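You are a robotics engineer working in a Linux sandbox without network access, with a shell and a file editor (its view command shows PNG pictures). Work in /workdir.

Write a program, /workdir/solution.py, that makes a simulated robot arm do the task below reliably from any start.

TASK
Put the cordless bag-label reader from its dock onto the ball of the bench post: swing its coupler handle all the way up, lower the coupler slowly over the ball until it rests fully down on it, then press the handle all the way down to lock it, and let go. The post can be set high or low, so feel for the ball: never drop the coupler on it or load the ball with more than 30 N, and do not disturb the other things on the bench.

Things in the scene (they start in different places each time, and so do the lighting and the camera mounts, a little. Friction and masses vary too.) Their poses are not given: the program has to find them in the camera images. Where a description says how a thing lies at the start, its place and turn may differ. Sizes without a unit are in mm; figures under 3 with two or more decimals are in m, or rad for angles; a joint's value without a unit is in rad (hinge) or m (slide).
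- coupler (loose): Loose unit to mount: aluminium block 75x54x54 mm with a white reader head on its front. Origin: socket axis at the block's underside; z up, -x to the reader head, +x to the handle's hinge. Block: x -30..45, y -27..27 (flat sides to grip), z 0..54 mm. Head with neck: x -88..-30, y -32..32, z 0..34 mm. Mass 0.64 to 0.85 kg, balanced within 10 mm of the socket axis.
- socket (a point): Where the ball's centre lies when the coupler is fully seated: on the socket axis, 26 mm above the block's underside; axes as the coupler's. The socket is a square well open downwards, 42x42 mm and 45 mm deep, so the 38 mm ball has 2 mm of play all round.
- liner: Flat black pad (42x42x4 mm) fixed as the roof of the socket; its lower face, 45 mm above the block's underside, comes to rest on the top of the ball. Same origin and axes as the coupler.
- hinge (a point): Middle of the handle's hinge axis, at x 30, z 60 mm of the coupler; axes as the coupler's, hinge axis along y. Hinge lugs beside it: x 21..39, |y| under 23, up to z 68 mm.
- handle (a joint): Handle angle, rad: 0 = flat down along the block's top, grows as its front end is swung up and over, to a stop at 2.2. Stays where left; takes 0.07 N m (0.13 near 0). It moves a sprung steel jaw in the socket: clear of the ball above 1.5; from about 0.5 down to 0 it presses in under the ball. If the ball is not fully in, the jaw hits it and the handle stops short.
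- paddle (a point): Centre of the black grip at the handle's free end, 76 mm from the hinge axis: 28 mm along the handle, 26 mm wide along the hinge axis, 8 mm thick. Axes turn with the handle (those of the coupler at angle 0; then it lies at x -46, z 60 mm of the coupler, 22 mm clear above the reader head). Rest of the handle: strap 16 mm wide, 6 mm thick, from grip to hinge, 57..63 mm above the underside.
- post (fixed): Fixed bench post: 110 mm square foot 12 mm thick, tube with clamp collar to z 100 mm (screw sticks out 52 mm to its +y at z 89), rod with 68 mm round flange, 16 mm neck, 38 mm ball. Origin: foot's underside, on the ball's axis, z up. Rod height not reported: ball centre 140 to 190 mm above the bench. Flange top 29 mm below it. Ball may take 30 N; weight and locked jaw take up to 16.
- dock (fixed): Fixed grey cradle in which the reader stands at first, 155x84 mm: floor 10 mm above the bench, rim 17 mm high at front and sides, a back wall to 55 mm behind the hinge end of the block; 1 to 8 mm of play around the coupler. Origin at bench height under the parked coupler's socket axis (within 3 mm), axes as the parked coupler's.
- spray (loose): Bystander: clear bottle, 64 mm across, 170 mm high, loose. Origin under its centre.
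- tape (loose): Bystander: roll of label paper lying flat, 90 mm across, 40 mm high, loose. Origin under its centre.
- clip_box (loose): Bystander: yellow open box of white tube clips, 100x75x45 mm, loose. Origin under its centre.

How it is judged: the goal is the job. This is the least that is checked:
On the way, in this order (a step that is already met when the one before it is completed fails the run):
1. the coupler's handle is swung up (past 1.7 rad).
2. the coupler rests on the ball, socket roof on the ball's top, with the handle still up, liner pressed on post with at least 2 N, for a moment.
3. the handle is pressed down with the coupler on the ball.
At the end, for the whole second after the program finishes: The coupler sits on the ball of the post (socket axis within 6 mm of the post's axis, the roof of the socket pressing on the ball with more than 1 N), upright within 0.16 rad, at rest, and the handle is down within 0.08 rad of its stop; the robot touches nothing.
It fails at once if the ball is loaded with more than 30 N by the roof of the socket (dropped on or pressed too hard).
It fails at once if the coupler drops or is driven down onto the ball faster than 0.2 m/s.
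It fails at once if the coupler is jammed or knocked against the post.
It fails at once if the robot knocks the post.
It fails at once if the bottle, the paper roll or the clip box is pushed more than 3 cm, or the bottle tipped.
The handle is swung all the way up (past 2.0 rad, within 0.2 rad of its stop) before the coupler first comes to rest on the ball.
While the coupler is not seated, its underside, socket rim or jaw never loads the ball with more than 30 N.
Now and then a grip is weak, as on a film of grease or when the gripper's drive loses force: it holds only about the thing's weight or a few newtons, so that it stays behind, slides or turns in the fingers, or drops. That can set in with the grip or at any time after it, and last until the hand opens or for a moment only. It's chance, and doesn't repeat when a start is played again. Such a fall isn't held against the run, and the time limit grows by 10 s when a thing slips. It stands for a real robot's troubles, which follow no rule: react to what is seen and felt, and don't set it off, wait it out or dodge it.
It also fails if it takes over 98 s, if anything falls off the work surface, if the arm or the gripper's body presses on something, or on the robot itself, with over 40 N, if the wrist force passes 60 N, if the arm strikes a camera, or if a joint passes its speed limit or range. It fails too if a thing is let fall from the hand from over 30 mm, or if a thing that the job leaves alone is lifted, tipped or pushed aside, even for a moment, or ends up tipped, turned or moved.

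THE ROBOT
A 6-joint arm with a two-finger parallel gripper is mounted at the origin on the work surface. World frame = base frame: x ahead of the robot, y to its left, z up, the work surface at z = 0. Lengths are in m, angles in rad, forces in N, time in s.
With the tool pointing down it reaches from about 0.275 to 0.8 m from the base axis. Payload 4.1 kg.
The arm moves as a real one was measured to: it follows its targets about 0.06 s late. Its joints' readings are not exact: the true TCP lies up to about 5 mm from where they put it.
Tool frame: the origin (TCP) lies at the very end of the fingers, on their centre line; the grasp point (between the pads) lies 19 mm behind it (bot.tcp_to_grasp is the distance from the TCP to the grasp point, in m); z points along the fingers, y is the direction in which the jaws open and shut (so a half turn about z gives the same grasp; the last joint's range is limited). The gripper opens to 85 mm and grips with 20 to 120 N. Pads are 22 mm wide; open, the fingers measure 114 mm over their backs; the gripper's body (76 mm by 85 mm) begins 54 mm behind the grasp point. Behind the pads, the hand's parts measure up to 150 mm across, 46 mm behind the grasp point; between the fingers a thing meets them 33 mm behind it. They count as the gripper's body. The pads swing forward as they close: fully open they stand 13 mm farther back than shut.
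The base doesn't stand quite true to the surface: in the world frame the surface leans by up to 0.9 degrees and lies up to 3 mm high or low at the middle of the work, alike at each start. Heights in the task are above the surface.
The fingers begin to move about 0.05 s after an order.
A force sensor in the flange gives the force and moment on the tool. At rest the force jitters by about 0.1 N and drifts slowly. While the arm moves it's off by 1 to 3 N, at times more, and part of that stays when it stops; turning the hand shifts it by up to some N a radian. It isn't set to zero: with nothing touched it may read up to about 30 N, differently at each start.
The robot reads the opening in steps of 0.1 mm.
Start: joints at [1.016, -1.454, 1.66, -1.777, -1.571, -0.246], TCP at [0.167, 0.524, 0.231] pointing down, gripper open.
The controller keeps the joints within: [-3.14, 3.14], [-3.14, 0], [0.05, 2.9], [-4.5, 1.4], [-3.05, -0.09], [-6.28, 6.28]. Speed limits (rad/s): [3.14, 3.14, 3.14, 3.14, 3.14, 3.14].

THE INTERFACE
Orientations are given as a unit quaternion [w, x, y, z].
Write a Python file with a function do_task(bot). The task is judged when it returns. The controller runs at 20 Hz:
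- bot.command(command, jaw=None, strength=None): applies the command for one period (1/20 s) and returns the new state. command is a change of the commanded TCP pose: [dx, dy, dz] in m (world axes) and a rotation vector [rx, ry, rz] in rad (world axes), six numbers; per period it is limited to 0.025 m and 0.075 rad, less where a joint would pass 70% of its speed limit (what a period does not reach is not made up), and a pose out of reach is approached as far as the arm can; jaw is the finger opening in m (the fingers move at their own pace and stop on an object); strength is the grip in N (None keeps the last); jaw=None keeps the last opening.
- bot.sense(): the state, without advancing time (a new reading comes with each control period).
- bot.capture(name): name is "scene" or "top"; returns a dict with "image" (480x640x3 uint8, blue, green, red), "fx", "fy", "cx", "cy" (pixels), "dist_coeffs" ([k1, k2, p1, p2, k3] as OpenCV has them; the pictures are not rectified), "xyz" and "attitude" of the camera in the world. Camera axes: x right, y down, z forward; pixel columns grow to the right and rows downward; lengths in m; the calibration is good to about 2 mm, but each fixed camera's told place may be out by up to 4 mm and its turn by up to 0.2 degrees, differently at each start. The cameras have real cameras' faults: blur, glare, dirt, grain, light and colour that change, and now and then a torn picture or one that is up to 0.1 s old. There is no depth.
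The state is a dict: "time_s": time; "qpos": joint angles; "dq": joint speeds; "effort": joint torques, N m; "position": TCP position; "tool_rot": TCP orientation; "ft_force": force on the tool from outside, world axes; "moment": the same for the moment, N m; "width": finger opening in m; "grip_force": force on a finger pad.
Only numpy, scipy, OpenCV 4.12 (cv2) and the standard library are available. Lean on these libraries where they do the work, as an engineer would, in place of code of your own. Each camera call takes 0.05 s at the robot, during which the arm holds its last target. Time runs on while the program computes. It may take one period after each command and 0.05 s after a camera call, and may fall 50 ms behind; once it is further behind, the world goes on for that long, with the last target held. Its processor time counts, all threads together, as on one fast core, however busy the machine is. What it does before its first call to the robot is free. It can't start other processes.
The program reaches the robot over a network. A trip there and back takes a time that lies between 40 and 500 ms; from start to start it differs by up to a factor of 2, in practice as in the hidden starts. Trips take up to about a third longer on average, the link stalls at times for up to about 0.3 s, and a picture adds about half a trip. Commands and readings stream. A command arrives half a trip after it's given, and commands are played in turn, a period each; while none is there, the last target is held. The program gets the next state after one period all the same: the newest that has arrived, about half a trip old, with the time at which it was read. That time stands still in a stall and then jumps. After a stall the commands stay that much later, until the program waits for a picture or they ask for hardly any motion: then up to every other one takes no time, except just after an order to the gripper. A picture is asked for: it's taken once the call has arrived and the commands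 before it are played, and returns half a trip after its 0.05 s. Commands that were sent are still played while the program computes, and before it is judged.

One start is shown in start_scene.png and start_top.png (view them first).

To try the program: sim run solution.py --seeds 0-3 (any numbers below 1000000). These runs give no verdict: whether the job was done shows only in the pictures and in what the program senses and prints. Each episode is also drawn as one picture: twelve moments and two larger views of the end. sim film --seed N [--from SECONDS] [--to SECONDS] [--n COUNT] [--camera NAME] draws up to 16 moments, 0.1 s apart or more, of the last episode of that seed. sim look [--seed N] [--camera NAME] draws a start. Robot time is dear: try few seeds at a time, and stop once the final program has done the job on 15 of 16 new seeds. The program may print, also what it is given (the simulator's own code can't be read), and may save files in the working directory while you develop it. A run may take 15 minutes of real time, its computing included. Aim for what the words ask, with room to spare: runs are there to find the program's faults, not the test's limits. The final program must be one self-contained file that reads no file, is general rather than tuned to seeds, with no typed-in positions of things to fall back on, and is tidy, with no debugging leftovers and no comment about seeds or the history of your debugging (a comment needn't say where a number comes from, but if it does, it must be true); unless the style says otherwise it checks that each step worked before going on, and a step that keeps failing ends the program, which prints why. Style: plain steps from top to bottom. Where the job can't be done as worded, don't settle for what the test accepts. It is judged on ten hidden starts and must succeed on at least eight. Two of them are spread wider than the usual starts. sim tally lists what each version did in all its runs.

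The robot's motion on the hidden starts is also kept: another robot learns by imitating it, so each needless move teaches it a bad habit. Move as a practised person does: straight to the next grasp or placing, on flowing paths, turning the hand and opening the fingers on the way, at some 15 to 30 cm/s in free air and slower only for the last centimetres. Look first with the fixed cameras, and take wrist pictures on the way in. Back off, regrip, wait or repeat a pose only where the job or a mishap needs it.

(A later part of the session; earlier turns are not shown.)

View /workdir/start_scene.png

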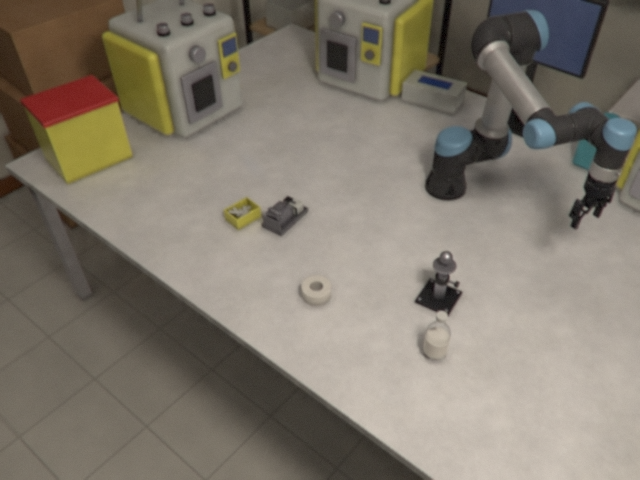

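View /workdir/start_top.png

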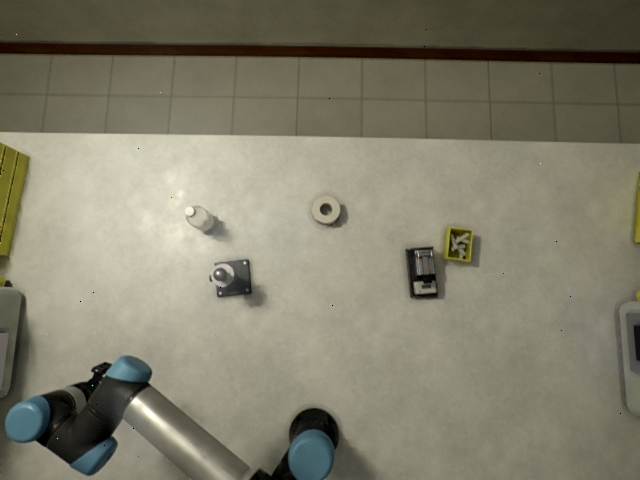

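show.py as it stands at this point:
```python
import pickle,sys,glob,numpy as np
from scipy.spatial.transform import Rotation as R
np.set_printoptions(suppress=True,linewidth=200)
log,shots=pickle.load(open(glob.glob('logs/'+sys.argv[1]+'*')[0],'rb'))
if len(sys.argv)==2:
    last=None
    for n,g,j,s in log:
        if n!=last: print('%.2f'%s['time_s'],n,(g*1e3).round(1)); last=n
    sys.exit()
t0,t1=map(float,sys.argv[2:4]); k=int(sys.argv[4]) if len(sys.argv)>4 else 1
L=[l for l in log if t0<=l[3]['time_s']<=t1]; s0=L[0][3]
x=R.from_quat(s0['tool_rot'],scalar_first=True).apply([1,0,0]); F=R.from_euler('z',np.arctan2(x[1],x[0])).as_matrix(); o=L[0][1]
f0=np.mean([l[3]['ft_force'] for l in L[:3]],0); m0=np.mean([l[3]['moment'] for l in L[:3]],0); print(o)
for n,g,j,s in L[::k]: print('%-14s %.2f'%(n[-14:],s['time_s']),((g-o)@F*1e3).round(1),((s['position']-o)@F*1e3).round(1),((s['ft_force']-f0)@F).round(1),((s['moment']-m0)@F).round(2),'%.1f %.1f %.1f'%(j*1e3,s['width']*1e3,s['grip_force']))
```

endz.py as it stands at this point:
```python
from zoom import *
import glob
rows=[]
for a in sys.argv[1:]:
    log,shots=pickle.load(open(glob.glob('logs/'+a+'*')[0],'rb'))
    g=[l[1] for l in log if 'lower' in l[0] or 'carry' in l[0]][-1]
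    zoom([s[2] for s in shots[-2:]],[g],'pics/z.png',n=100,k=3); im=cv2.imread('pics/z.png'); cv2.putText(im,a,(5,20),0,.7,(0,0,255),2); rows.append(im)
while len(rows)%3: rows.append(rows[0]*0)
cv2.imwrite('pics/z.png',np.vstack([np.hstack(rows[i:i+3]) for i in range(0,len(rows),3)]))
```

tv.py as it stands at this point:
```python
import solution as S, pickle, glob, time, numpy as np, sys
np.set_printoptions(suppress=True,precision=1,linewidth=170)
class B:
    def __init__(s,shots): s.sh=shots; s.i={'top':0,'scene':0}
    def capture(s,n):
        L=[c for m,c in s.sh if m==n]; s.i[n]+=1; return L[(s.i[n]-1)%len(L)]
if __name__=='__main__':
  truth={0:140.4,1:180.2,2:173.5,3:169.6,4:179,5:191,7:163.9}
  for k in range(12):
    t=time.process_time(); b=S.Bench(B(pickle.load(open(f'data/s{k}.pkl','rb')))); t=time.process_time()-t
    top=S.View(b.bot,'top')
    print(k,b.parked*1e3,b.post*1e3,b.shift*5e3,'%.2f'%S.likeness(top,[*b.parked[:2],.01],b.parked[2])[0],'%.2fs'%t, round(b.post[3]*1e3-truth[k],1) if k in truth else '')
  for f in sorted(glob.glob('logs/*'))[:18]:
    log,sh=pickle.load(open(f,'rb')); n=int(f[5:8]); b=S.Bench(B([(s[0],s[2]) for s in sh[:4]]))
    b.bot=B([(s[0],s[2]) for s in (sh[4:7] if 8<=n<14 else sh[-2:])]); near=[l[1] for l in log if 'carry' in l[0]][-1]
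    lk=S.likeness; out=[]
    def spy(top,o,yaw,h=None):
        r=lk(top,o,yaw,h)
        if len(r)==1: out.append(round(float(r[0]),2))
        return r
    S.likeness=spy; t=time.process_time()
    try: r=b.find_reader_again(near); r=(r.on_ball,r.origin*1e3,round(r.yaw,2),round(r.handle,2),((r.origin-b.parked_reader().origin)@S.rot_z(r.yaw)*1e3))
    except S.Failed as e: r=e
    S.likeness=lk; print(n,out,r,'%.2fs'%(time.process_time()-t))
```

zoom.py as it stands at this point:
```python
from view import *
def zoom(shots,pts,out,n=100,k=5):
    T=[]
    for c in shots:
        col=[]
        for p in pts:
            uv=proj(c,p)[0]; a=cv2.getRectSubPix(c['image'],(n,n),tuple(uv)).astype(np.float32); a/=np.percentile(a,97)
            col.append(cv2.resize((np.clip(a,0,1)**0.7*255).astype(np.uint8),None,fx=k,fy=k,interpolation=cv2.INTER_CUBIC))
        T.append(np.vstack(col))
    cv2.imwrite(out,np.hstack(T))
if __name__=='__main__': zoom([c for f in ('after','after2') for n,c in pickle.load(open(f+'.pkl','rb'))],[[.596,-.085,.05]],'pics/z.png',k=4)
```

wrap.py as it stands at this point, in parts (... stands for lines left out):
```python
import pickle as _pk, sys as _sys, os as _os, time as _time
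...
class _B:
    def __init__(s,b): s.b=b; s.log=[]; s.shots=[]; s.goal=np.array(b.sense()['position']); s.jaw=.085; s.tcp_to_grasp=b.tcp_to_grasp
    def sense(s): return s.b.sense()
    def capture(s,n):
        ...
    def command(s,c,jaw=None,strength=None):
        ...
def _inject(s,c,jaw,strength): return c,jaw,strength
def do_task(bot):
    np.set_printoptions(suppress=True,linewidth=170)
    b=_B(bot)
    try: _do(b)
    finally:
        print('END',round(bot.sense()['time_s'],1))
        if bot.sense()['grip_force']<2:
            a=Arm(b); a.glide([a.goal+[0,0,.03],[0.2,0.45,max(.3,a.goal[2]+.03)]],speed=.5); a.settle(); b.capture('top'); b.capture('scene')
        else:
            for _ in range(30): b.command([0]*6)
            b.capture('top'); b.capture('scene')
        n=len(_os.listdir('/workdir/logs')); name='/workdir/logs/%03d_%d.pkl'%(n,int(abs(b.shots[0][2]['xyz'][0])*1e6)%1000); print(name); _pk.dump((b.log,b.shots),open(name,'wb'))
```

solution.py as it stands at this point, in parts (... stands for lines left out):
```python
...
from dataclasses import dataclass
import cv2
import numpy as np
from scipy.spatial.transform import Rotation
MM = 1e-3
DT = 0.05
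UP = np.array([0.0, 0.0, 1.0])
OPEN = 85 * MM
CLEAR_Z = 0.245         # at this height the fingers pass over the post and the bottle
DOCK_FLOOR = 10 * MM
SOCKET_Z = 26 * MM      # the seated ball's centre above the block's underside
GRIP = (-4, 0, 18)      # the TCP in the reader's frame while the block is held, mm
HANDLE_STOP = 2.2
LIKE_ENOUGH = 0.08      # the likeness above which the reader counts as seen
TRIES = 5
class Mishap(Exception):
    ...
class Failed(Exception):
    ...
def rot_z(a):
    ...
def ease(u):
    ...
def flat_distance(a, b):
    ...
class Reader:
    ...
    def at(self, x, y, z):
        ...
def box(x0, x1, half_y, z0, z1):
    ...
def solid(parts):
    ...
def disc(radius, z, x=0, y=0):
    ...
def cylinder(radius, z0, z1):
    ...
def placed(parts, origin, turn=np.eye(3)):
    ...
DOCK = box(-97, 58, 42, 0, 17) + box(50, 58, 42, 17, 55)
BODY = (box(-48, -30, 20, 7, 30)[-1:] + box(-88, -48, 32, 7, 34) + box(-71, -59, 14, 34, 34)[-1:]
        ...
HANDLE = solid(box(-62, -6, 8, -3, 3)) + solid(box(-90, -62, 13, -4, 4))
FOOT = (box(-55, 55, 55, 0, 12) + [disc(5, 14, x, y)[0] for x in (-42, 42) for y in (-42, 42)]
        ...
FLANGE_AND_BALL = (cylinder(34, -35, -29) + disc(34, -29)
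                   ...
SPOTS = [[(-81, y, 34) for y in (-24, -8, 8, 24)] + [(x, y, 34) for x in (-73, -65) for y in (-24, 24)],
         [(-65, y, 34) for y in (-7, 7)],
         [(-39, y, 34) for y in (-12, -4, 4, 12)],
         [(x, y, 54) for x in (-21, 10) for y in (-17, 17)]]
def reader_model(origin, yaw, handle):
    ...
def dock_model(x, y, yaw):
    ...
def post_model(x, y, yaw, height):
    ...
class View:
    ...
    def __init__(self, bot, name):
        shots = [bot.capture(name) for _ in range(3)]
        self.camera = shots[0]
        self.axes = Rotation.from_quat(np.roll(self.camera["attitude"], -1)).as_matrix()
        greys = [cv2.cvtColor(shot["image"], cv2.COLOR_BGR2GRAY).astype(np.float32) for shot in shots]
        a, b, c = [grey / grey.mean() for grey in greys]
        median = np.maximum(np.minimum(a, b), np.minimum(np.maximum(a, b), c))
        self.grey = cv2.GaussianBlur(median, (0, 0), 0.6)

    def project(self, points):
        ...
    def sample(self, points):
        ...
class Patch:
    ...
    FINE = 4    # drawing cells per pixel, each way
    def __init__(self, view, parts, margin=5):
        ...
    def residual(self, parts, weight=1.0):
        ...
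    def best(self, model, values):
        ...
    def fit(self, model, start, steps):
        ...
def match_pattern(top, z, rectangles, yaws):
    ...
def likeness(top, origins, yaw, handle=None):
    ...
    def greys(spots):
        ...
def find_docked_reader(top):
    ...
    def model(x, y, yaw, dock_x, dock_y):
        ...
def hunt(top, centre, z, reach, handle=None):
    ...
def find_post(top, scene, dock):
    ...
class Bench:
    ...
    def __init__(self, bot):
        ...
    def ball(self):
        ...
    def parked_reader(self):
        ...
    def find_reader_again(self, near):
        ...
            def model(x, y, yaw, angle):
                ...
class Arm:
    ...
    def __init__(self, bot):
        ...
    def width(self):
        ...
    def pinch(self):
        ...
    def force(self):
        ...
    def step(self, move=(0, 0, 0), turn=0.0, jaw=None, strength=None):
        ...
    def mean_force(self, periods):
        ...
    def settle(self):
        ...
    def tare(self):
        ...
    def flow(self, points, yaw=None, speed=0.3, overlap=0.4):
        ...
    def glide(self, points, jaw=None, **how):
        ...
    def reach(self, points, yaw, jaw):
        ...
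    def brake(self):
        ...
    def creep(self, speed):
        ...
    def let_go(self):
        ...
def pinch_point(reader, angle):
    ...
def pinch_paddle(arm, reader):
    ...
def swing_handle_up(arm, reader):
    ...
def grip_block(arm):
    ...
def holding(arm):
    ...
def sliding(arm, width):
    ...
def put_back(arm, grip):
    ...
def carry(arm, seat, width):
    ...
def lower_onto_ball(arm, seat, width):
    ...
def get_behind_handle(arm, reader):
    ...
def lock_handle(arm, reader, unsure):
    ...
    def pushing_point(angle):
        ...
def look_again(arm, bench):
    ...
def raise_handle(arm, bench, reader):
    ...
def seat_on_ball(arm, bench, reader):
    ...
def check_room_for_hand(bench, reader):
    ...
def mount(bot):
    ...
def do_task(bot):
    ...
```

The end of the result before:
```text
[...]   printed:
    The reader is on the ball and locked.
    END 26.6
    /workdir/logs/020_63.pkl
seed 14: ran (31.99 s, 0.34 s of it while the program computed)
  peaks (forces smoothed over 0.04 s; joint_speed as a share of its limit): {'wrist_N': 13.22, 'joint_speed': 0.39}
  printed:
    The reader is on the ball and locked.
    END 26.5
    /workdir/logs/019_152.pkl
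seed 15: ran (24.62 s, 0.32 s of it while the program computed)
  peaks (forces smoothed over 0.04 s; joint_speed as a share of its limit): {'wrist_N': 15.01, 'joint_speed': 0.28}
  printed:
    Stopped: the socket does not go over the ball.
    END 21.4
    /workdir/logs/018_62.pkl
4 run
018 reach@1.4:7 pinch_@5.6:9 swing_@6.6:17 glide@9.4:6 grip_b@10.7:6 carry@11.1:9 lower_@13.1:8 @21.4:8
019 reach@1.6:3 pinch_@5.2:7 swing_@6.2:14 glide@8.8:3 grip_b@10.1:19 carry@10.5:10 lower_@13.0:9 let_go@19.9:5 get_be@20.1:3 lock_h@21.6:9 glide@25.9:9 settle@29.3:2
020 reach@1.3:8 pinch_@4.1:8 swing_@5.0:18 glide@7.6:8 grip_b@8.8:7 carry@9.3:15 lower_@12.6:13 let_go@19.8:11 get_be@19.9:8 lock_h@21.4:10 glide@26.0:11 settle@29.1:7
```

```bash
cd /workdir; sim film --seed 12 --from 9 --to 10.5 --n 16 --camera scene; python3 show.py 018 10.6 22 4; python3 endz.py 018 019 020; python3 - <<'E'
import solution as S,pickle,glob
from tv import B
log,sh=pickle.load(open(glob.glob('logs/018*')[0],'rb')); b=S.Bench(B([(s[0],s[2]) for s in sh[:6]])); print(b.parked,b.post,b.shift)
from zoom import *
zoom([sh[0][2],sh[3][2],sh[-1][2]],[[*b.post[:2],.1]],'pics/z2.png')
E
```

View /workdir/pics/z2.png

```text
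picture: /workdir/pics/part_0_12.png
[ 0.49796482 -0.18029092  0.02800881]
glide          10.64 [0. 0. 0.] [-0.1  0.  11.4] [-0.2  0.4  0. ] [ 0.01 -0.    0.  ] 85.0 85.0 0.0
grip_block     10.84 [ 0.  0. -0.] [-0.2  0.  -0.2] [-0.6  0.2  0.5] [-0.01  0.01  0.01] 40.0 83.6 0.0
grip_block     10.94 [ 0.  0. -0.] [-0.  -0.  -0.1] [-0.7 -0.   0.8] [-0.    0.01  0.  ] 40.0 70.4 0.0
carry          11.24 [0.  0.  8.8] [ 0.2 -0.1  0.2] [-0.   0.   3.8] [-0.2   0.03 -0.02] 40.0 53.3 66.4
carry          11.44 [ 0.   0.  41.7] [-0.7  0.1  4.5] [ 0.2 -0.3 -7.3] [-0.03  0.12  0.01] 40.0 53.3 65.2
carry          11.64 [ 0.5 -0.5 87.5] [-0.6  0.1 33.4] [-0.1  0.1 -6.3] [-0.03  0.07  0.  ] 40.0 53.3 65.2
carry          11.84 [ 15.  -16.3 133.5] [-0.3 -0.1 77.7] [-0.6  0.5 -5.6] [0.02 0.11 0.01] 40.0 53.3 65.2
carry          12.03 [ 43.9 -47.9 167.6] [  9.9 -10.9 122.9] [-2.3  0.6 -5.2] [0.13 0.15 0.01] 40.0 53.3 65.4
carry          12.24 [ 79.6 -86.7 177.8] [ 37.5 -40.9 162.1] [ 0.6  0.5 -4.5] [0.04 0.08 0.02] 40.0 53.3 65.4
carry          12.43 [ 114.1 -124.4  177.8] [ 71.  -77.3 177.4] [-0.4  0.1 -4. ] [-0.02  0.07  0.  ] 40.0 53.3 65.4
carry          12.64 [ 139.9 -152.5  176.6] [ 107.6 -117.5  177.1] [-0.4  0.1 -5.9] [-0.08  0.02  0.03] 40.0 53.3 65.4
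carry          12.84 [ 149.1 -162.6  165.3] [ 135.6 -148.2  176.6] [-0.2 -0.8 -5.9] [-0.14 -0.03 -0.01] 40.0 53.3 65.4
carry          13.04 [ 149.1 -162.6  159.8] [ 148.5 -162.3  166.9] [ 0.2 -0.8 -5.4] [-0.19 -0.07  0.02] 40.0 53.3 65.4
ll/tare/settle 13.24 [ 149.1 -162.6  159.8] [ 148.7 -162.5  158.8] [ 0.1 -0.1 -6.5] [-0.02  0.08  0.  ] 40.0 53.3 65.4
nto_ball/creep 13.44 [ 149.1 -162.6  159.3] [ 148.8 -162.5  159. ] [-0.1 -0.5 -6.1] [-0.01  0.07  0.01] 40.0 53.3 65.4
nto_ball/creep 13.64 [ 149.1 -162.6  157.5] [ 148.8 -162.5  158. ] [-0.3 -0.3 -5.7] [-0.    0.05 -0.01] 40.0 53.3 65.4
nto_ball/creep 13.84 [ 149.1 -162.6  155.7] [ 148.8 -162.5  156.2] [-0.3 -0.6 -5.8] [-0.01  0.05  0.01] 40.0 53.3 65.4
nto_ball/creep 14.04 [ 149.1 -162.6  153.9] [ 148.8 -162.5  154.4] [-0.4  0.2 -5.9] [-0.04  0.08  0.01] 40.0 53.3 65.4
nto_ball/creep 14.24 [ 149.1 -162.6  152.1] [ 148.8 -162.5  152.6] [-0.4 -0.5 -5.4] [-0.03  0.07  0.01] 40.0 53.3 65.3
nto_ball/creep 14.43 [ 149.1 -162.6  150.3] [ 148.8 -162.5  150.9] [-0.2  0.5 -5.4] [-0.02  0.06  0.02] 40.0 53.3 65.3
nto_ball/creep 14.64 [ 149.1 -162.6  148.5] [ 148.8 -162.5  149. ] [-0.2 -0.1 -6.1] [-0.03  0.08 -0.  ] 40.0 53.3 65.3
nto_ball/creep 14.84 [ 149.1 -162.6  146.7] [ 148.8 -162.5  147.2] [ 0.1  0.1 -5.4] [-0.02  0.08  0.01] 40.0 53.3 65.3
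nto_ball/creep 15.04 [ 149.1 -162.6  144.9] [ 148.8 -162.5  145.4] [ 0.1 -0.2 -5.6] [-0.01  0.07 -0.  ] 40.0 53.3 65.3
nto_ball/creep 15.24 [ 149.1 -162.6  143.1] [ 148.8 -162.5  143.6] [-0.4  0.3 -5.7] [-0.03  0.07  0.02] 40.0 53.3 65.3
nto_ball/creep 15.44 [ 149.1 -162.6  141.3] [ 148.8 -162.5  141.8] [ 0.3 -0.2 -5.1] [-0.03  0.07 -0.01] 40.0 53.3 65.3
nto_ball/creep 15.64 [ 149.1 -162.6  139.5] [ 148.8 -162.5  140. ] [-0.2 -0.1 -5.4] [-0.02  0.07 -0.03] 40.0 53.3 65.3
nto_ball/creep 15.84 [ 149.1 -162.6  137.7] [ 148.8 -162.5  138.2] [-0.   0.2 -5.8] [-0.03  0.06 -0.02] 40.0 53.3 65.3
nto_ball/creep 16.04 [ 149.1 -162.6  135.9] [ 148.8 -162.5  136.4] [-0.1 -0.3 -5.7] [-0.01  0.06  0.  ] 40.0 53.3 65.3
nto_ball/creep 16.24 [ 149.1 -162.6  134.1] [ 148.8 -162.5  134.6] [ 0.   0.5 -5.9] [-0.02  0.08 -0.  ] 40.0 53.3 65.3
nto_ball/creep 16.44 [ 149.1 -162.6  132.3] [ 148.8 -162.5  132.8] [-0.2 -0.1 -5.7] [-0.01  0.06  0.01] 40.0 53.3 65.3
nto_ball/creep 16.64 [ 149.1 -162.6  130.5] [ 148.8 -162.5  131. ] [ 0.1 -0.3 -5.4] [-0.01  0.07 -0.  ] 40.0 53.3 65.3
nto_ball/creep 16.84 [ 149.1 -162.6  128.7] [ 148.8 -162.5  129.2] [ 0.  -0.2 -5.2] [-0.01  0.06 -0.01] 40.0 53.3 65.3
nto_ball/creep 17.04 [ 149.1 -162.6  126.9] [ 148.8 -162.5  127.4] [ 0.3 -0.1 -5.4] [-0.01  0.06  0.  ] 40.0 53.3 65.3
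nto_ball/creep 17.24 [ 149.1 -162.6  125.1] [ 148.8 -162.5  125.6] [-0.1  0.2 -5.7] [-0.04  0.08  0.01] 40.0 53.3 65.3
nto_ball/creep 17.44 [ 149.1 -162.6  123.3] [ 148.8 -162.5  123.8] [-0.4 -0.5 -6.1] [-0.02  0.07 -0.01] 40.0 53.3 65.3
nto_ball/creep 17.64 [ 149.1 -162.6  121.5] [ 148.8 -162.5  122. ] [-0.5  0.1 -5.5] [-0.02  0.07  0.01] 40.0 53.3 65.3
nto_ball/creep 17.84 [ 149.1 -162.6  119.7] [ 148.8 -162.5  120.2] [-0.2  0.2 -5.9] [-0.03  0.05  0.03] 40.0 53.3 65.3
nto_ball/creep 18.03 [ 149.1 -162.6  117.9] [ 148.8 -162.5  118.5] [-0.3  0.5 -5.3] [-0.04  0.06  0.03] 40.0 53.3 65.3
nto_ball/creep 18.24 [ 149.1 -162.6  116.1] [ 148.8 -162.5  116.6] [ 0.4 -0.2 -5.4] [-0.    0.05 -0.02] 40.0 53.3 65.3
nto_ball/creep 18.44 [ 149.1 -162.6  114.3] [ 148.8 -162.5  114.8] [ 0.2 -0.2 -5.6] [-0.02  0.07  0.01] 40.0 53.3 65.3
nto_ball/creep 18.64 [ 149.1 -162.6  112.5] [ 148.8 -162.5  113. ] [-0.3 -0.  -5.6] [-0.02  0.07 -0.  ] 40.0 53.3 65.3
nto_ball/creep 18.84 [ 149.1 -162.6  110.7] [ 148.8 -162.5  111.2] [-0.3  0.7 -5.3] [-0.03  0.08 -0.01] 40.0 53.3 65.3
nto_ball/creep 19.04 [ 149.1 -162.6  108.9] [ 148.8 -162.4  109.4] [-0.5 -0.1 -5.6] [-0.03  0.05 -0.02] 40.0 53.3 65.3
nto_ball/creep 19.24 [ 149.1 -162.6  107.1] [ 148.8 -162.4  107.6] [-0.3 -0.3 -5.5] [-0.01  0.07 -0.  ] 40.0 53.3 65.3
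nto_ball/creep 19.44 [ 149.1 -162.6  105.3] [ 148.8 -162.5  105.8] [-0.9  0.1 -5.4] [-0.02  0.05  0.02] 40.0 53.3 65.3
nto_ball/creep 19.64 [ 149.1 -162.6  103.5] [ 148.8 -162.4  104. ] [-0.3  0.  -5.6] [-0.01  0.06  0.  ] 40.0 53.3 65.3
nto_ball/creep 19.84 [ 149.1 -162.6  101.7] [ 148.8 -162.4  102.2] [-0.6  0.2 -5.6] [-0.03  0.08  0.  ] 40.0 53.3 65.3
nto_ball/creep 20.04 [ 149.1 -162.6   99.9] [ 148.8 -162.4  100.4] [ 0.1 -0.1 -5.8] [-0.03  0.07  0.01] 40.0 53.3 65.3
nto_ball/creep 20.24 [ 149.1 -162.6   98.1] [ 148.8 -162.4   98.6] [-0.   0.1 -5.6] [-0.03  0.07  0.02] 40.0 53.3 65.3
nto_ball/creep 20.44 [ 149.1 -162.6   96.3] [ 148.8 -162.4   96.8] [ 0.1  0.3 -5.8] [-0.03  0.07 -0.02] 40.0 53.3 65.3
nto_ball/creep 20.64 [ 149.1 -162.6   94.5] [ 148.8 -162.4   95. ] [ 0.2 -0.4 -5.5] [-0.01  0.08 -0.03] 40.0 53.3 65.3
nto_ball/creep 20.84 [ 149.1 -162.6   92.7] [ 148.8 -162.4   93.2] [ 0.2 -0.2 -5.6] [-0.03  0.07 -0.02] 40.0 53.3 65.3
nto_ball/creep 21.04 [ 149.1 -162.6   90.9] [ 148.8 -162.5   91.4] [-0.4 -0.  -6. ] [-0.02  0.05  0.02] 40.0 53.3 65.3
nto_ball/creep 21.24 [ 149.1 -162.6   89.1] [ 148.7 -162.4   89.6] [ 0.2 -0.3 -5.4] [-0.02  0.09 -0.  ] 40.0 53.3 65.3
               21.44 [ 149.1 -162.6   87.8] [ 148.7 -162.4   87.8] [ 0.3  0.1 -5.2] [-0.02  0.09 -0.  ] 40.0 53.3 65.3
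               21.64 [ 149.1 -162.6   87.8] [ 148.7 -162.4   87. ] [-0.1 -0.1 -5.6] [ 0.    0.06 -0.  ] 40.0 53.3 65.3
               21.84 [ 149.1 -162.6   87.8] [ 148.7 -162.4   87. ] [-0.2 -0.2 -5.3] [-0.01  0.06  0.01] 40.0 53.3 65.3
[ 0.5 -0.2 -0.5] [ 0.6 -0.4  0.4  0.1] [0. 0. 0.]
```

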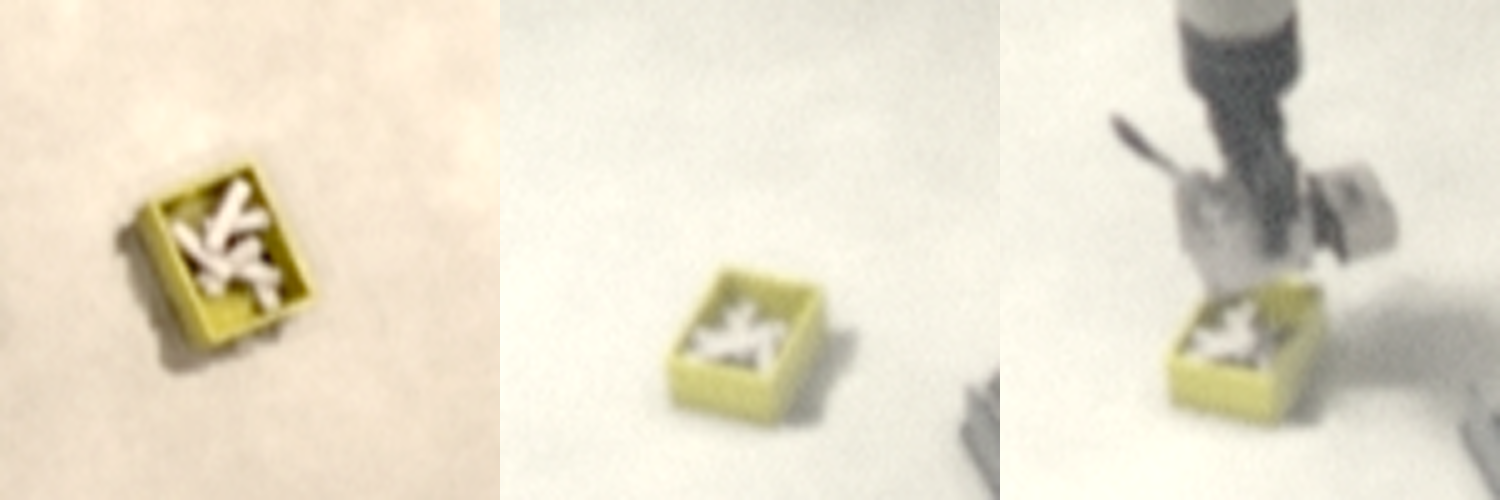

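View /workdir/pics/part_0_12.png

```bash
cd /workdir; python3 - <<'E'
import solution as S,pickle,glob,numpy as np,cv2
from tv import B
np.set_printoptions(precision=3)
log,sh=pickle.load(open(glob.glob('logs/018*')[0],'rb')); b=B([(s[0],s[2]) for s in sh[:6]]); top=S.View(b,'top')
print(np.array(S.match_pattern(top, 0.012, [(-55, 55, 55, 0), (-25, 25, 25, 0.35)], np.arange(0, np.pi / 2, np.pi / 24))))
cv2.imwrite('pics/z2.png',np.hstack([sh[0][2]['image'],sh[3][2]['image']]))
E
```

View /workdir/pics/z2.png

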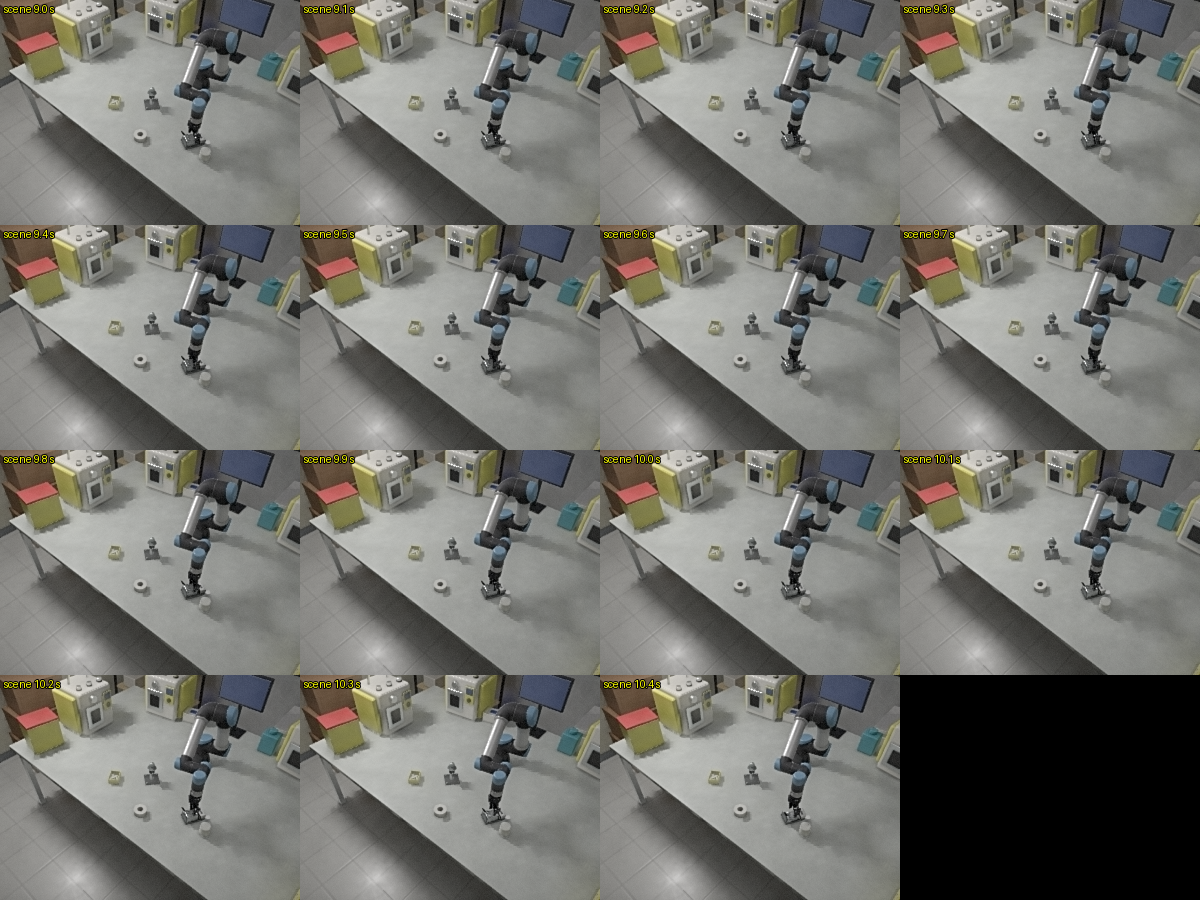

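```text
[[ 0.806  0.565 -0.39   0.393]
 [ 0.792  0.505  0.185  0.785]
 [ 0.568  0.445 -0.155  1.047]]
```

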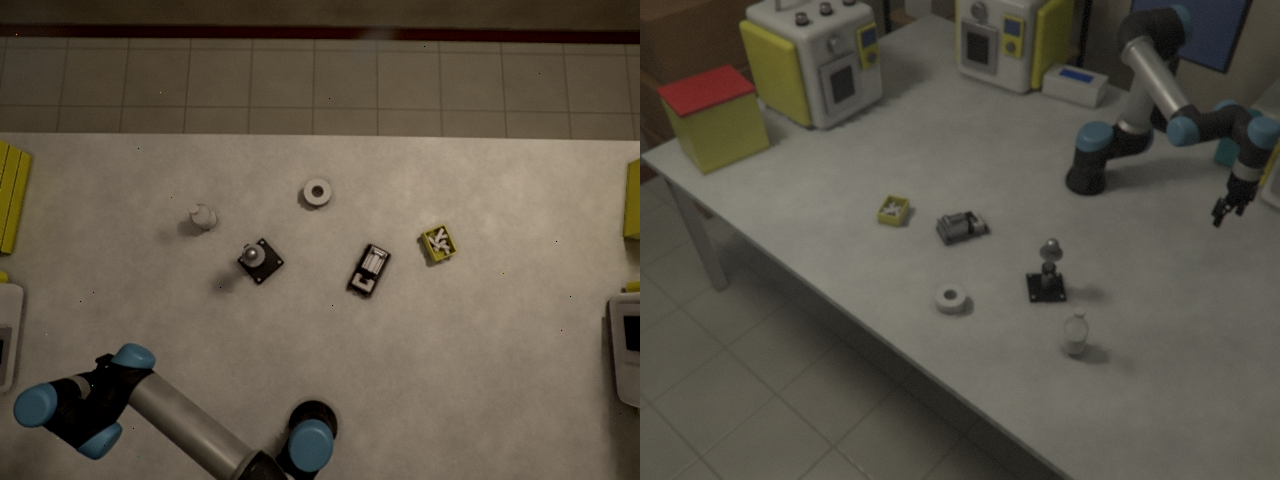

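```bash
cd /workdir; sim film --seed 12 --from 8.9 --to 10.44 --n 16 --camera scene;  python3 - <<'E'
import cv2,numpy as np,glob,os
f=max(glob.glob('pics/part_*_12.png'),key=os.path.getmtime); im=cv2.imread(f); print(im.shape)
T=[cv2.resize(im[r*225+95:r*225+165,c*300+170:c*300+220],None,fx=5,fy=5,interpolation=cv2.INTER_CUBIC) for r in range(im.shape[0]//225) for c in range(4)]
cv2.imwrite('pics/z2.png',np.vstack([np.hstack(T[:8]),np.hstack(T[8:16])]))
E
ls pics
```

View /workdir/pics/z2.png

```text
picture: /workdir/pics/part_1_12.png
(900, 1200, 3)
all_scene.png
all_top.png
avg.png
c_dock.png
c_post.png
film_14_8.png
film_15_4.png
film_16_4.png
film_18_4.png
film_18_5.png
film_22_0.png
film_22_1.png
film_22_2.png
film_22_3.png
film_24_6.png
film_24_7.png
film_28_10.png
film_28_11.png
film_28_8.png
film_28_9.png
film_30_0.png
film_30_1.png
film_34_0.png
film_34_1.png
film_34_2.png
film_34_3.png
film_38_12.png
film_38_13.png
film_38_14.png
film_38_15.png
fit.png
look_1.png
part_0_12.png
part_1_12.png
z.png
z2.png
```

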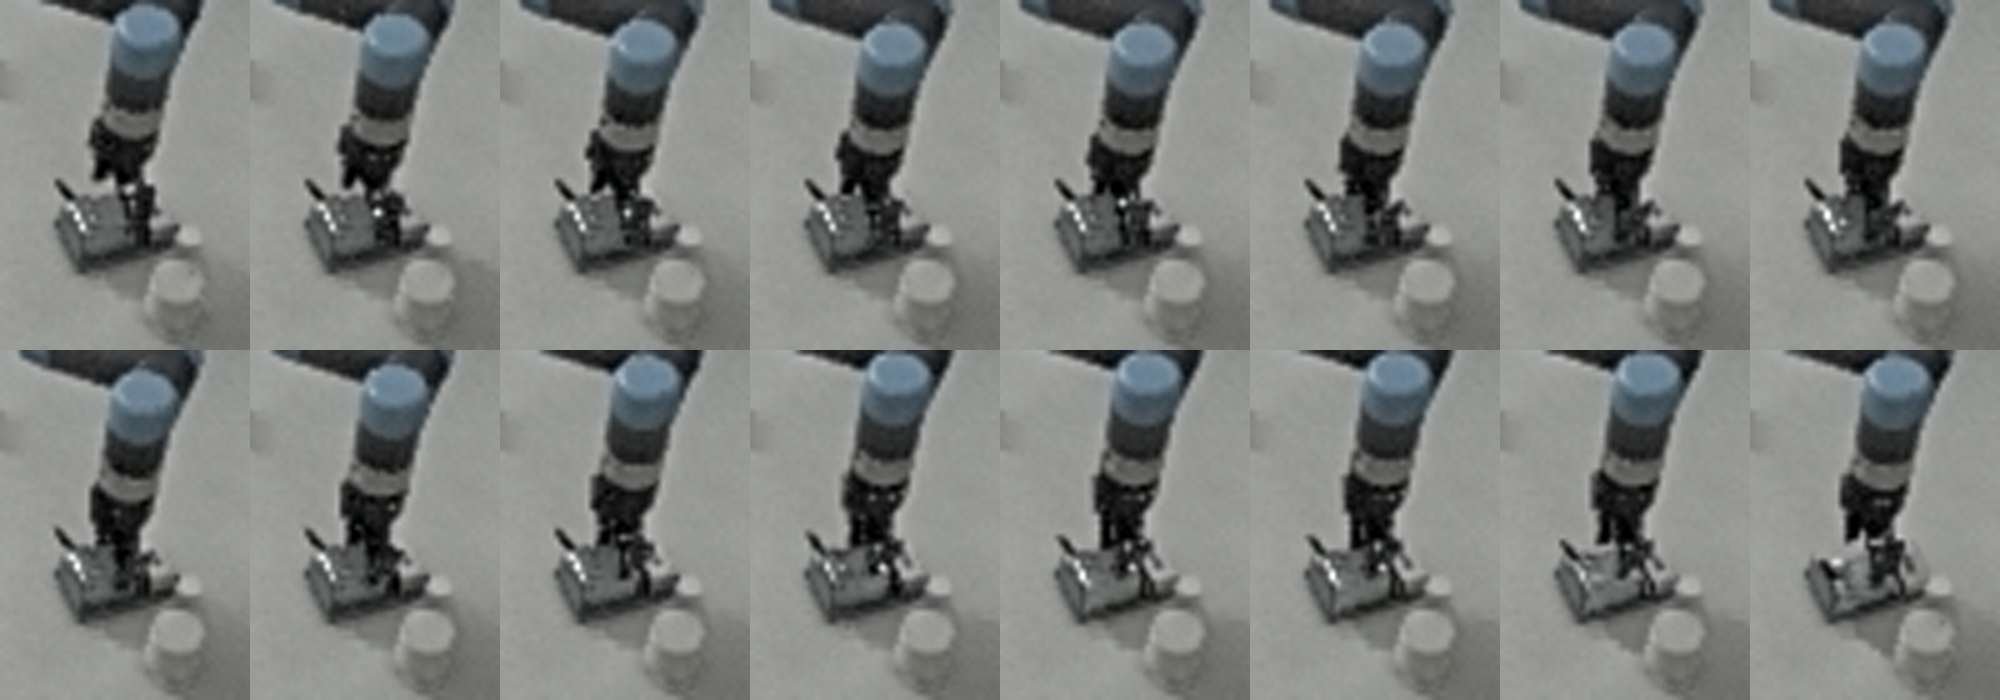

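```bash
cd /workdir; python3 - <<'E'
w=open('wrap.py').read()
a=w.index("    try: _do(b)")
w=w[:a]+'''    try:
        _do(b)
        print('END',round(bot.sense()['time_s'],1))
        if bot.sense()['grip_force']<2:
            a=Arm(b); a.glide([a.goal+[0,0,.03],[0.2,0.45,max(.3,a.goal[2]+.03)]],speed=.5); a.settle()
        b.capture('top'); b.capture('scene')
    finally:
        n=len(_os.listdir('/workdir/logs')); name='/workdir/logs/%03d_%d.pkl'%(n,int(abs(b.shots[0][2]['xyz'][0])*1e6)%1000); print(name); _pk.dump((b.log,b.shots),open(name,'wb'))
'''
open('wrap.py','w').write(w)
s=open('solution.py').read()
# colour: the clip box is yellow, the post and the dock are grey
s=s.replace("""        greys = [cv2.cvtColor(shot["image"], cv2.COLOR_BGR2GRAY).astype(np.float32) for shot in shots]
""","""        greys = [cv2.cvtColor(shot["image"], cv2.COLOR_BGR2GRAY).astype(np.float32) for shot in shots]
        self.colour = shots[0]["image"]
""")
open('solution.py','w').write(s)
E
cat > e3.py <<'E'
def mount(bot):
    bench = Bench(bot); arm = Arm(bot); reader = bench.parked_reader()
    raise_handle(arm, bench, reader)
    arm.glide([reader.at(GRIP[0], 0, 95), reader.at(*GRIP)+UP*.004], OPEN, speed=0.25, overlap=0.35)
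    key=int(abs(bot.shots[0][2]['xyz'][0])*1e6)%1000
    p={679:.25,760:-.2,451:-.2,720:.25}[key]; ax=rot_z(reader.yaw)[:,1]
    def tilt(a0,a1):
        f=lambda a:Rotation.from_rotvec(ax*a).apply([0,0,-.02])
        A=np.linspace(a0,a1,9)
        for u,v in zip(A,A[1:]): arm.state=bot.command([*(f(v)-f(u)),*(ax*(v-u))])
    tilt(0,-p); arm.settle(); grip_block(arm); arm.glide([arm.goal+UP*.1]); tilt(-p,0)
    seat = bench.ball() - SOCKET_Z * UP + rot_z(reader.yaw) @ GRIP * MM
    arm.glide([[*arm.goal[:2],seat[2]+.075],seat+UP*.074]); arm.settle(); bot.capture('scene'); print('pitch',p)
E
cat solution.py e3.py wrap.py > x.py; sim run x.py --seeds 0-3 | grep -v drawn
```

```text
seed 0: ran (20.59 s, 0.32 s of it while the program computed)
  peaks (forces smoothed over 0.04 s; joint_speed as a share of its limit): {'wrist_N': 10.65, 'joint_speed': 0.27}
  printed:
    pitch 0.25
    The reader is on the ball and locked.
    END 16.7
    /workdir/logs/024_679.pkl
seed 1: ran (18.91 s, 0.33 s of it while the program computed)
  peaks (forces smoothed over 0.04 s; joint_speed as a share of its limit): {'wrist_N': 15.6, 'joint_speed': 0.37}
  printed:
    pitch -0.2
    The reader is on the ball and locked.
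    END 14.6
    /workdir/logs/023_760.pkl
seed 2: ran (17.54 s, 0.36 s of it while the program computed)
  peaks (forces smoothed over 0.04 s; joint_speed as a share of its limit): {'wrist_N': 12.22, 'joint_speed': 0.26}
  printed:
    pitch -0.2
    The reader is on the ball and locked.
    END 15.8
    /workdir/logs/022_451.pkl
seed 3: ran (16.69 s, 0.31 s of it while the program computed)
  peaks (forces smoothed over 0.04 s; joint_speed as a share of its limit): {'wrist_N': 16.8, 'joint_speed': 0.31}
  printed:
    pitch 0.25
    The reader is on the ball and locked.
    END 15.0
    /workdir/logs/021_720.pkl
4 run
```

```bash
cd /workdir; cat > ih.py <<'E'
from solution import *
import solution as S,pickle,glob,time
from tv import B
np.set_printoptions(precision=3,suppress=True,linewidth=200)
def finger(side):
    return placed(solid(box(-11,11,6,4,45)),[0,side*.034,0])+[("hull",np.array([(x,side*y,z) for x in(-13,13) for y,z in((28,45),(44,42),(62,72),(60,88),(20,88),(14,70))])*MM)]
FAR,NEAR=finger(-1),finger(1); PALM=cylinder(38,75,150)
def model(tcp,yaw,post,pitch,slide):
    t=rot_z(yaw); piv=np.array([-4,0,38])*MM
    swing = Rotation.from_rotvec([0, 2.2, 0]).as_matrix(); P=Rotation.from_rotvec([0,pitch,0]).as_matrix()
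    pl=lambda parts:placed(placed(placed(parts,-piv),[0,0,.020-slide],P),tcp,t)
    return post_model(*post)+placed(FAR,tcp,t)+pl(BODY)+placed(NEAR+PALM,tcp,t)+pl(placed(HANDLE,np.array([30,0,60])*MM,swing))
T=[]
for n,truth in ((8,0),(9,0),(10,0),(12,0),(13,0),(21,.25),(22,-.2),(23,-.2),(24,.25)):
    log,sh=pickle.load(open(glob.glob('logs/%03d*'%n)[0],'rb')); b=Bench(B([(s[0],s[2]) for s in sh[:4 if n<20 else 6]]))
    g=[l[1] for l in log if 'grip_b' in l[0]][-1]; ps=[l[1] for l in log if 'pinch' in l[0] or 'swing' in l[0]]
    v=View(B([('scene',sh[7 if n<20 else 6][2])]),'scene'); yaw=b.parked[2]
    post=b.post+np.append(b.shift[:2]*5,[0,0])
    tcp=np.array([*post[:2],0])+rot_z(yaw)@[-.004,0,0]+UP*log[-1][1][2]
    t0=time.process_time()
    m=lambda p,s=0,dx=0,dy=0:model(tcp+[dx,dy,0],yaw,post,p,s)
    pa=Patch(v,m(-.4)[-25:]+m(.4)[-25:],3); Ps=np.arange(-.6,.61,.1)
    r=np.array([pa.residual(m(p)).std() for p in Ps]); p=Ps[r.argmin()]
    q=pa.fit(m,[p,0,0,0],[.03,.002,.002,.002])
    print(n,truth,(r*100).round(1),round(p,2),q,round(pa.residual(m(*q)).std(),3),'%.2f'%(time.process_time()-t0))
    col=[]
    for im in (pa.grey,pa.grey-pa.residual(m(*q)).reshape(pa.grey.shape)*pa.grey.std()):
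        c=np.zeros((100,100),np.uint8); a=np.clip(im/pa.grey.max()*255,0,255)[:100,:100]; c[:a.shape[0],:a.shape[1]]=a; col.append(cv2.resize(c,None,fx=2.2,fy=2.2))
    T.append(np.vstack(col))
cv2.imwrite('pics/z2.png',np.hstack(T))
E
OMP_NUM_THREADS=1 OPENBLAS_NUM_THREADS=1 python3 ih.py
```

View /workdir/pics/z2.png

```text
8 0 [50.7 49.8 48.9 48.9 50.2 50.7 50.6 51.1 50.4 50.  49.5 49.7 49.9] -0.4 [-0.393  0.005 -0.    -0.004] 0.471 0.28
9 0 [61.4 57.1 56.8 59.4 59.9 57.3 56.  59.2 61.1 63.1 64.5 65.2 65.3] -0.0 [-0.012  0.017 -0.016 -0.006] 0.416 0.42
10 0 [48.3 48.2 47.7 48.1 48.5 48.4 48.7 48.7 48.  48.  47.9 48.4 48.7] -0.4 [-0.266 -0.006 -0.005 -0.002] 0.457 0.32
12 0 [42.9 42.2 41.3 41.9 40.2 40.3 40.9 41.5 42.  42.2 42.3 42.6 43. ] -0.2 [-0.168  0.003 -0.003 -0.003] 0.383 0.35
13 0 [44.1 44.1 44.4 44.6 44.8 45.2 45.4 44.6 43.5 43.4 43.2 43.7 44. ] 0.4 [ 0.402  0.001 -0.004 -0.003] 0.42 0.28
21 0.25 [53.6 53.4 52.4 53.3 54.2 53.4 52.1 50.9 49.6 49.8 52.8 53.  53.3] 0.2 [0.245 0.002 0.001 0.002] 0.481 0.35
22 -0.2 [52.  51.3 51.  51.  51.1 50.9 51.1 51.3 51.1 51.  51.3 51.4 51.4] -0.1 [-0.084  0.003 -0.002 -0.004] 0.477 0.35
23 -0.2 [56.4 56.1 56.6 55.9 56.  57.  57.8 58.2 58.3 58.3 58.1 57.7 57.6] -0.3 [-0.251  0.017 -0.016 -0.014] 0.452 0.43
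24 0.25 [65.  64.8 64.6 65.  65.1 64.7 64.9 64.8 64.5 63.6 63.4 64.3 64.1] 0.4 [ 0.357  0.012 -0.011 -0.006] 0.612 0.35
```

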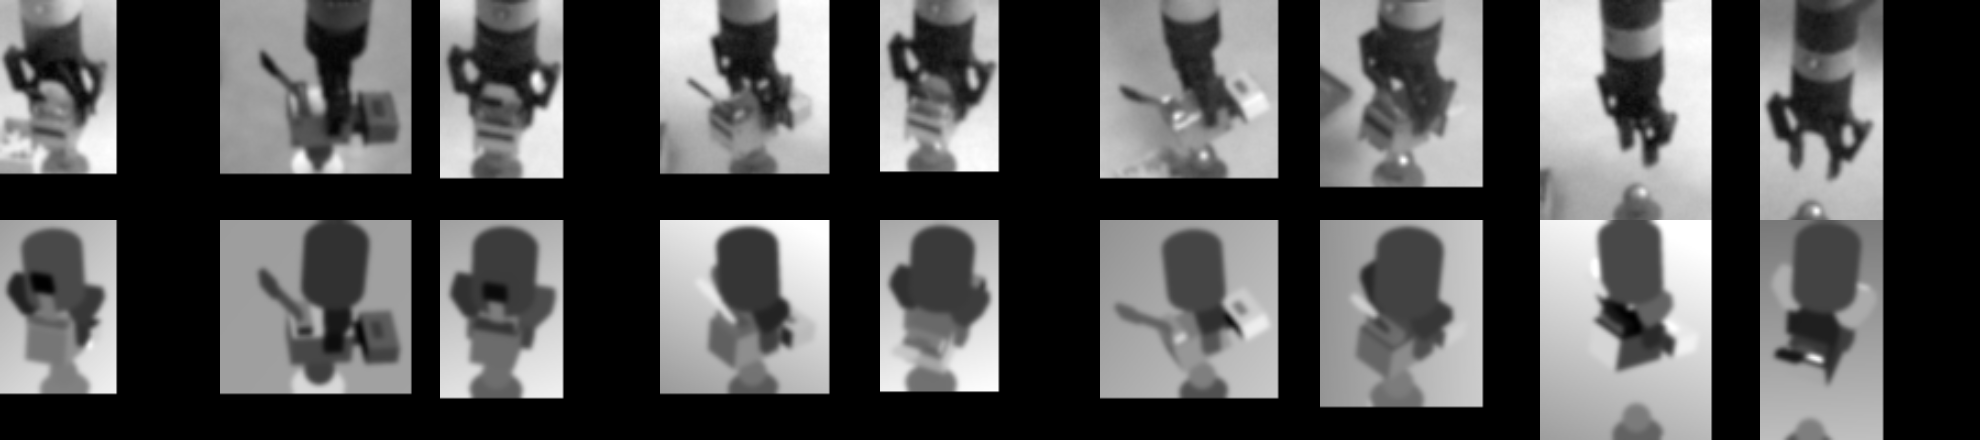

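```bash
cd /workdir; for n in 021 022 023 024; do python3 - $n <<'E'
import pickle,glob,sys,numpy as np
np.set_printoptions(suppress=True,linewidth=200)
log,sh=pickle.load(open(glob.glob('logs/'+sys.argv[1]+'*')[0],'rb'))
i=[k for k,l in enumerate(log) if 'grip_b' in l[0]]; f0=log[i[0]][3]['ft_force']; z0=log[i[0]][3]['position'][2]
L=[l[3] for l in log[i[-1]:]]; L=L[:16]+L[16:70:3]
print(sys.argv[1]); print('z',np.array([s['position'][2]-z0 for s in L]).round(3)*1e3); print('f',np.array([s['ft_force'][2]-f0[2] for s in L]).round(1)); print('g',np.array([s['grip_force'] for s in L]).round(1)); print('w',np.array([s['width']*1e3 for s in L]).round(1))
E
done; python3 - <<'E'
import pickle,glob,numpy as np
from zoom import *
T=[]
for n in ('023','024','011','007'):
    log,sh=pickle.load(open(glob.glob('logs/'+n+'*')[0],'rb')); g=[l[1] for l in log if 'grip_b' in l[0]][0]
    zoom([s[2] for s in sh[-2:]],[g],'pics/z.png',n=100,k=4); T.append(cv2.imread('pics/z.png'))
cv2.imwrite('pics/z.png',np.vstack([np.hstack(T[:2]),np.hstack(T[2:])]))
E
```

View /workdir/pics/z.png

```text
021
z [  0.   0.   0.   0.   1.   1.   5.   9.  15.  23.  30.  37.  48.  55.  65.  73.  80.  96.  99.  99.  99. 104. 123. 148. 175. 194. 206. 207. 207. 207. 206. 206. 206. 206.]
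f [  4.9   4.9   4.5   4.2  -7.3 -10.6  -9.1  -9.3  -9.9  -8.7  -8.2  -9.3  -8.9  -8.5  -8.8  -8.9  -7.5  -7.8  -7.7  -8.5  -9.2 -10.2  -9.4  -9.4  -7.4  -7.6  -5.8 -10.5  -9.1  -8.5  -8.2  -8.4  -9.1
  -8.6]
g [66.3 66.3 66.3 66.3 65.1 64.9 64.9 64.9 64.9 64.9 64.9 64.9 64.9 64.9 64.9 65.  65.  65.  64.9 64.9 64.9 64.9 64.9 64.8 64.8 64.9 64.9 65.  65.  65.  65.  65.  65.  65. ]
w [53.1 53.1 53.1 53.1 53.1 53.1 53.1 53.1 53.1 53.1 53.1 53.1 53.1 53.1 53.1 53.1 53.1 53.1 53.1 53.1 53.1 53.1 53.1 53.1 53.1 53.1 53.1 53.1 53.1 53.1 53.1 53.1 53.1 53.1]
022
z [  0.   0.   0.   0.   1.   2.   6.  11.  15.  24.  31.  39.  48.  57.  65.  74.  81.  96. 100.  99.  99. 101. 117. 139. 167. 189. 202. 203. 203. 203. 202. 202. 202. 202.]
f [ 3.3  3.4  3.4  1.6 -8.8 -8.6 -8.7 -8.8 -8.8 -9.  -8.3 -7.2 -6.6 -6.7 -6.1 -6.4 -7.4 -6.6 -7.9 -7.7 -7.4 -9.1 -8.5 -7.6 -7.6 -7.  -6.9 -8.2 -7.2 -8.  -6.7 -7.8 -6.6 -7. ]
g [66.4 66.2 66.2 66.2 65.  64.9 64.9 64.9 64.9 64.9 64.9 64.9 64.9 64.9 64.9 64.9 64.9 64.9 64.9 64.9 64.9 64.9 64.9 64.9 64.9 64.9 64.9 64.9 64.9 64.9 64.9 64.9 64.9 64.9]
w [53.1 53.1 53.1 53.1 53.1 53.1 53.1 53.1 53.1 53.1 53.1 53.1 53.1 53.1 53.1 53.1 53.1 53.1 53.1 53.1 53.1 53.1 53.1 53.1 53.1 53.1 53.1 53.1 53.1 53.1 53.1 53.1 53.1 53.1]
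023
z [  0.   0.   0.   0.   2.   4.   9.  15.  23.  30.  38.  47.  56.  64.  72.  81.  87.  99. 100. 100. 100. 104. 122. 148. 175. 199. 213. 213. 213. 213. 213. 212. 212. 212.]
f [-4.1  3.4  3.5 -5.8 -6.3 -3.2 -2.  -2.2 -1.5  0.2 -1.7 -1.3 -0.6 -0.9 -0.6 -0.8  0.3  0.5 -0.6 -1.3 -1.2 -1.  -0.8 -0.4 -0.8 -0.3 -0.  -0.3 -2.4 -1.2 -2.3 -0.9 -1.1 -0.6]
g [66.  67.  67.  65.9 63.1 29.  17.3 13.9  8.8  0.   0.   0.   0.   0.   0.   0.   0.   0.   0.   0.   0.   0.   0.   0.   0.   0.   0.   0.   0.   0.   0.   0.   0.   0. ]
w [53.1 53.1 53.1 53.1 53.1 53.6 53.7 53.7 53.7 51.7 44.1 40.1 40.  40.  40.  40.  40.  40.  40.  40.  40.  40.  40.  40.  40.  40.  40.  40.  40.  40.  40.  40.  40.  40. ]
024
z [  0.   0.   0.   0.   1.   4.   8.  13.  21.  28.  37.  45.  53.  63.  71.  79.  86.  99. 100. 100.  99. 103. 119. 141. 165. 180. 184. 184. 183. 183. 183. 183. 183. 183.]
f [-0.3  2.6  3.  -4.1 -6.  -5.2 -3.6 -3.  -2.4 -1.9 -1.4 -0.7 -1.1  0.5 -0.1 -1.   0.1  0.6 -1.  -1.4 -2.2 -3.8 -3.  -3.5 -1.8 -2.6 -2.8 -2.9 -2.6 -3.2 -3.4 -2.6 -2.9 -3.5]
g [64.5 68.7 68.7 67.8 67.  60.4 42.4 35.9 26.1  9.7  0.   0.   0.   0.   0.   0.   0.   0.   0.   0.   0.   0.   0.   0.   0.   0.   0.   0.   0.   0.   0.   0.   0.   0. ]
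w [53.1 53.1 53.1 53.1 53.1 53.1 53.3 53.3 53.3 53.  45.7 40.3 40.  40.  40.  40.  40.  40.  40.  40.  40.  40.  40.  40.  40.  40.  40.  40.  40.  40.  40.  40.  40.  40. ]
```

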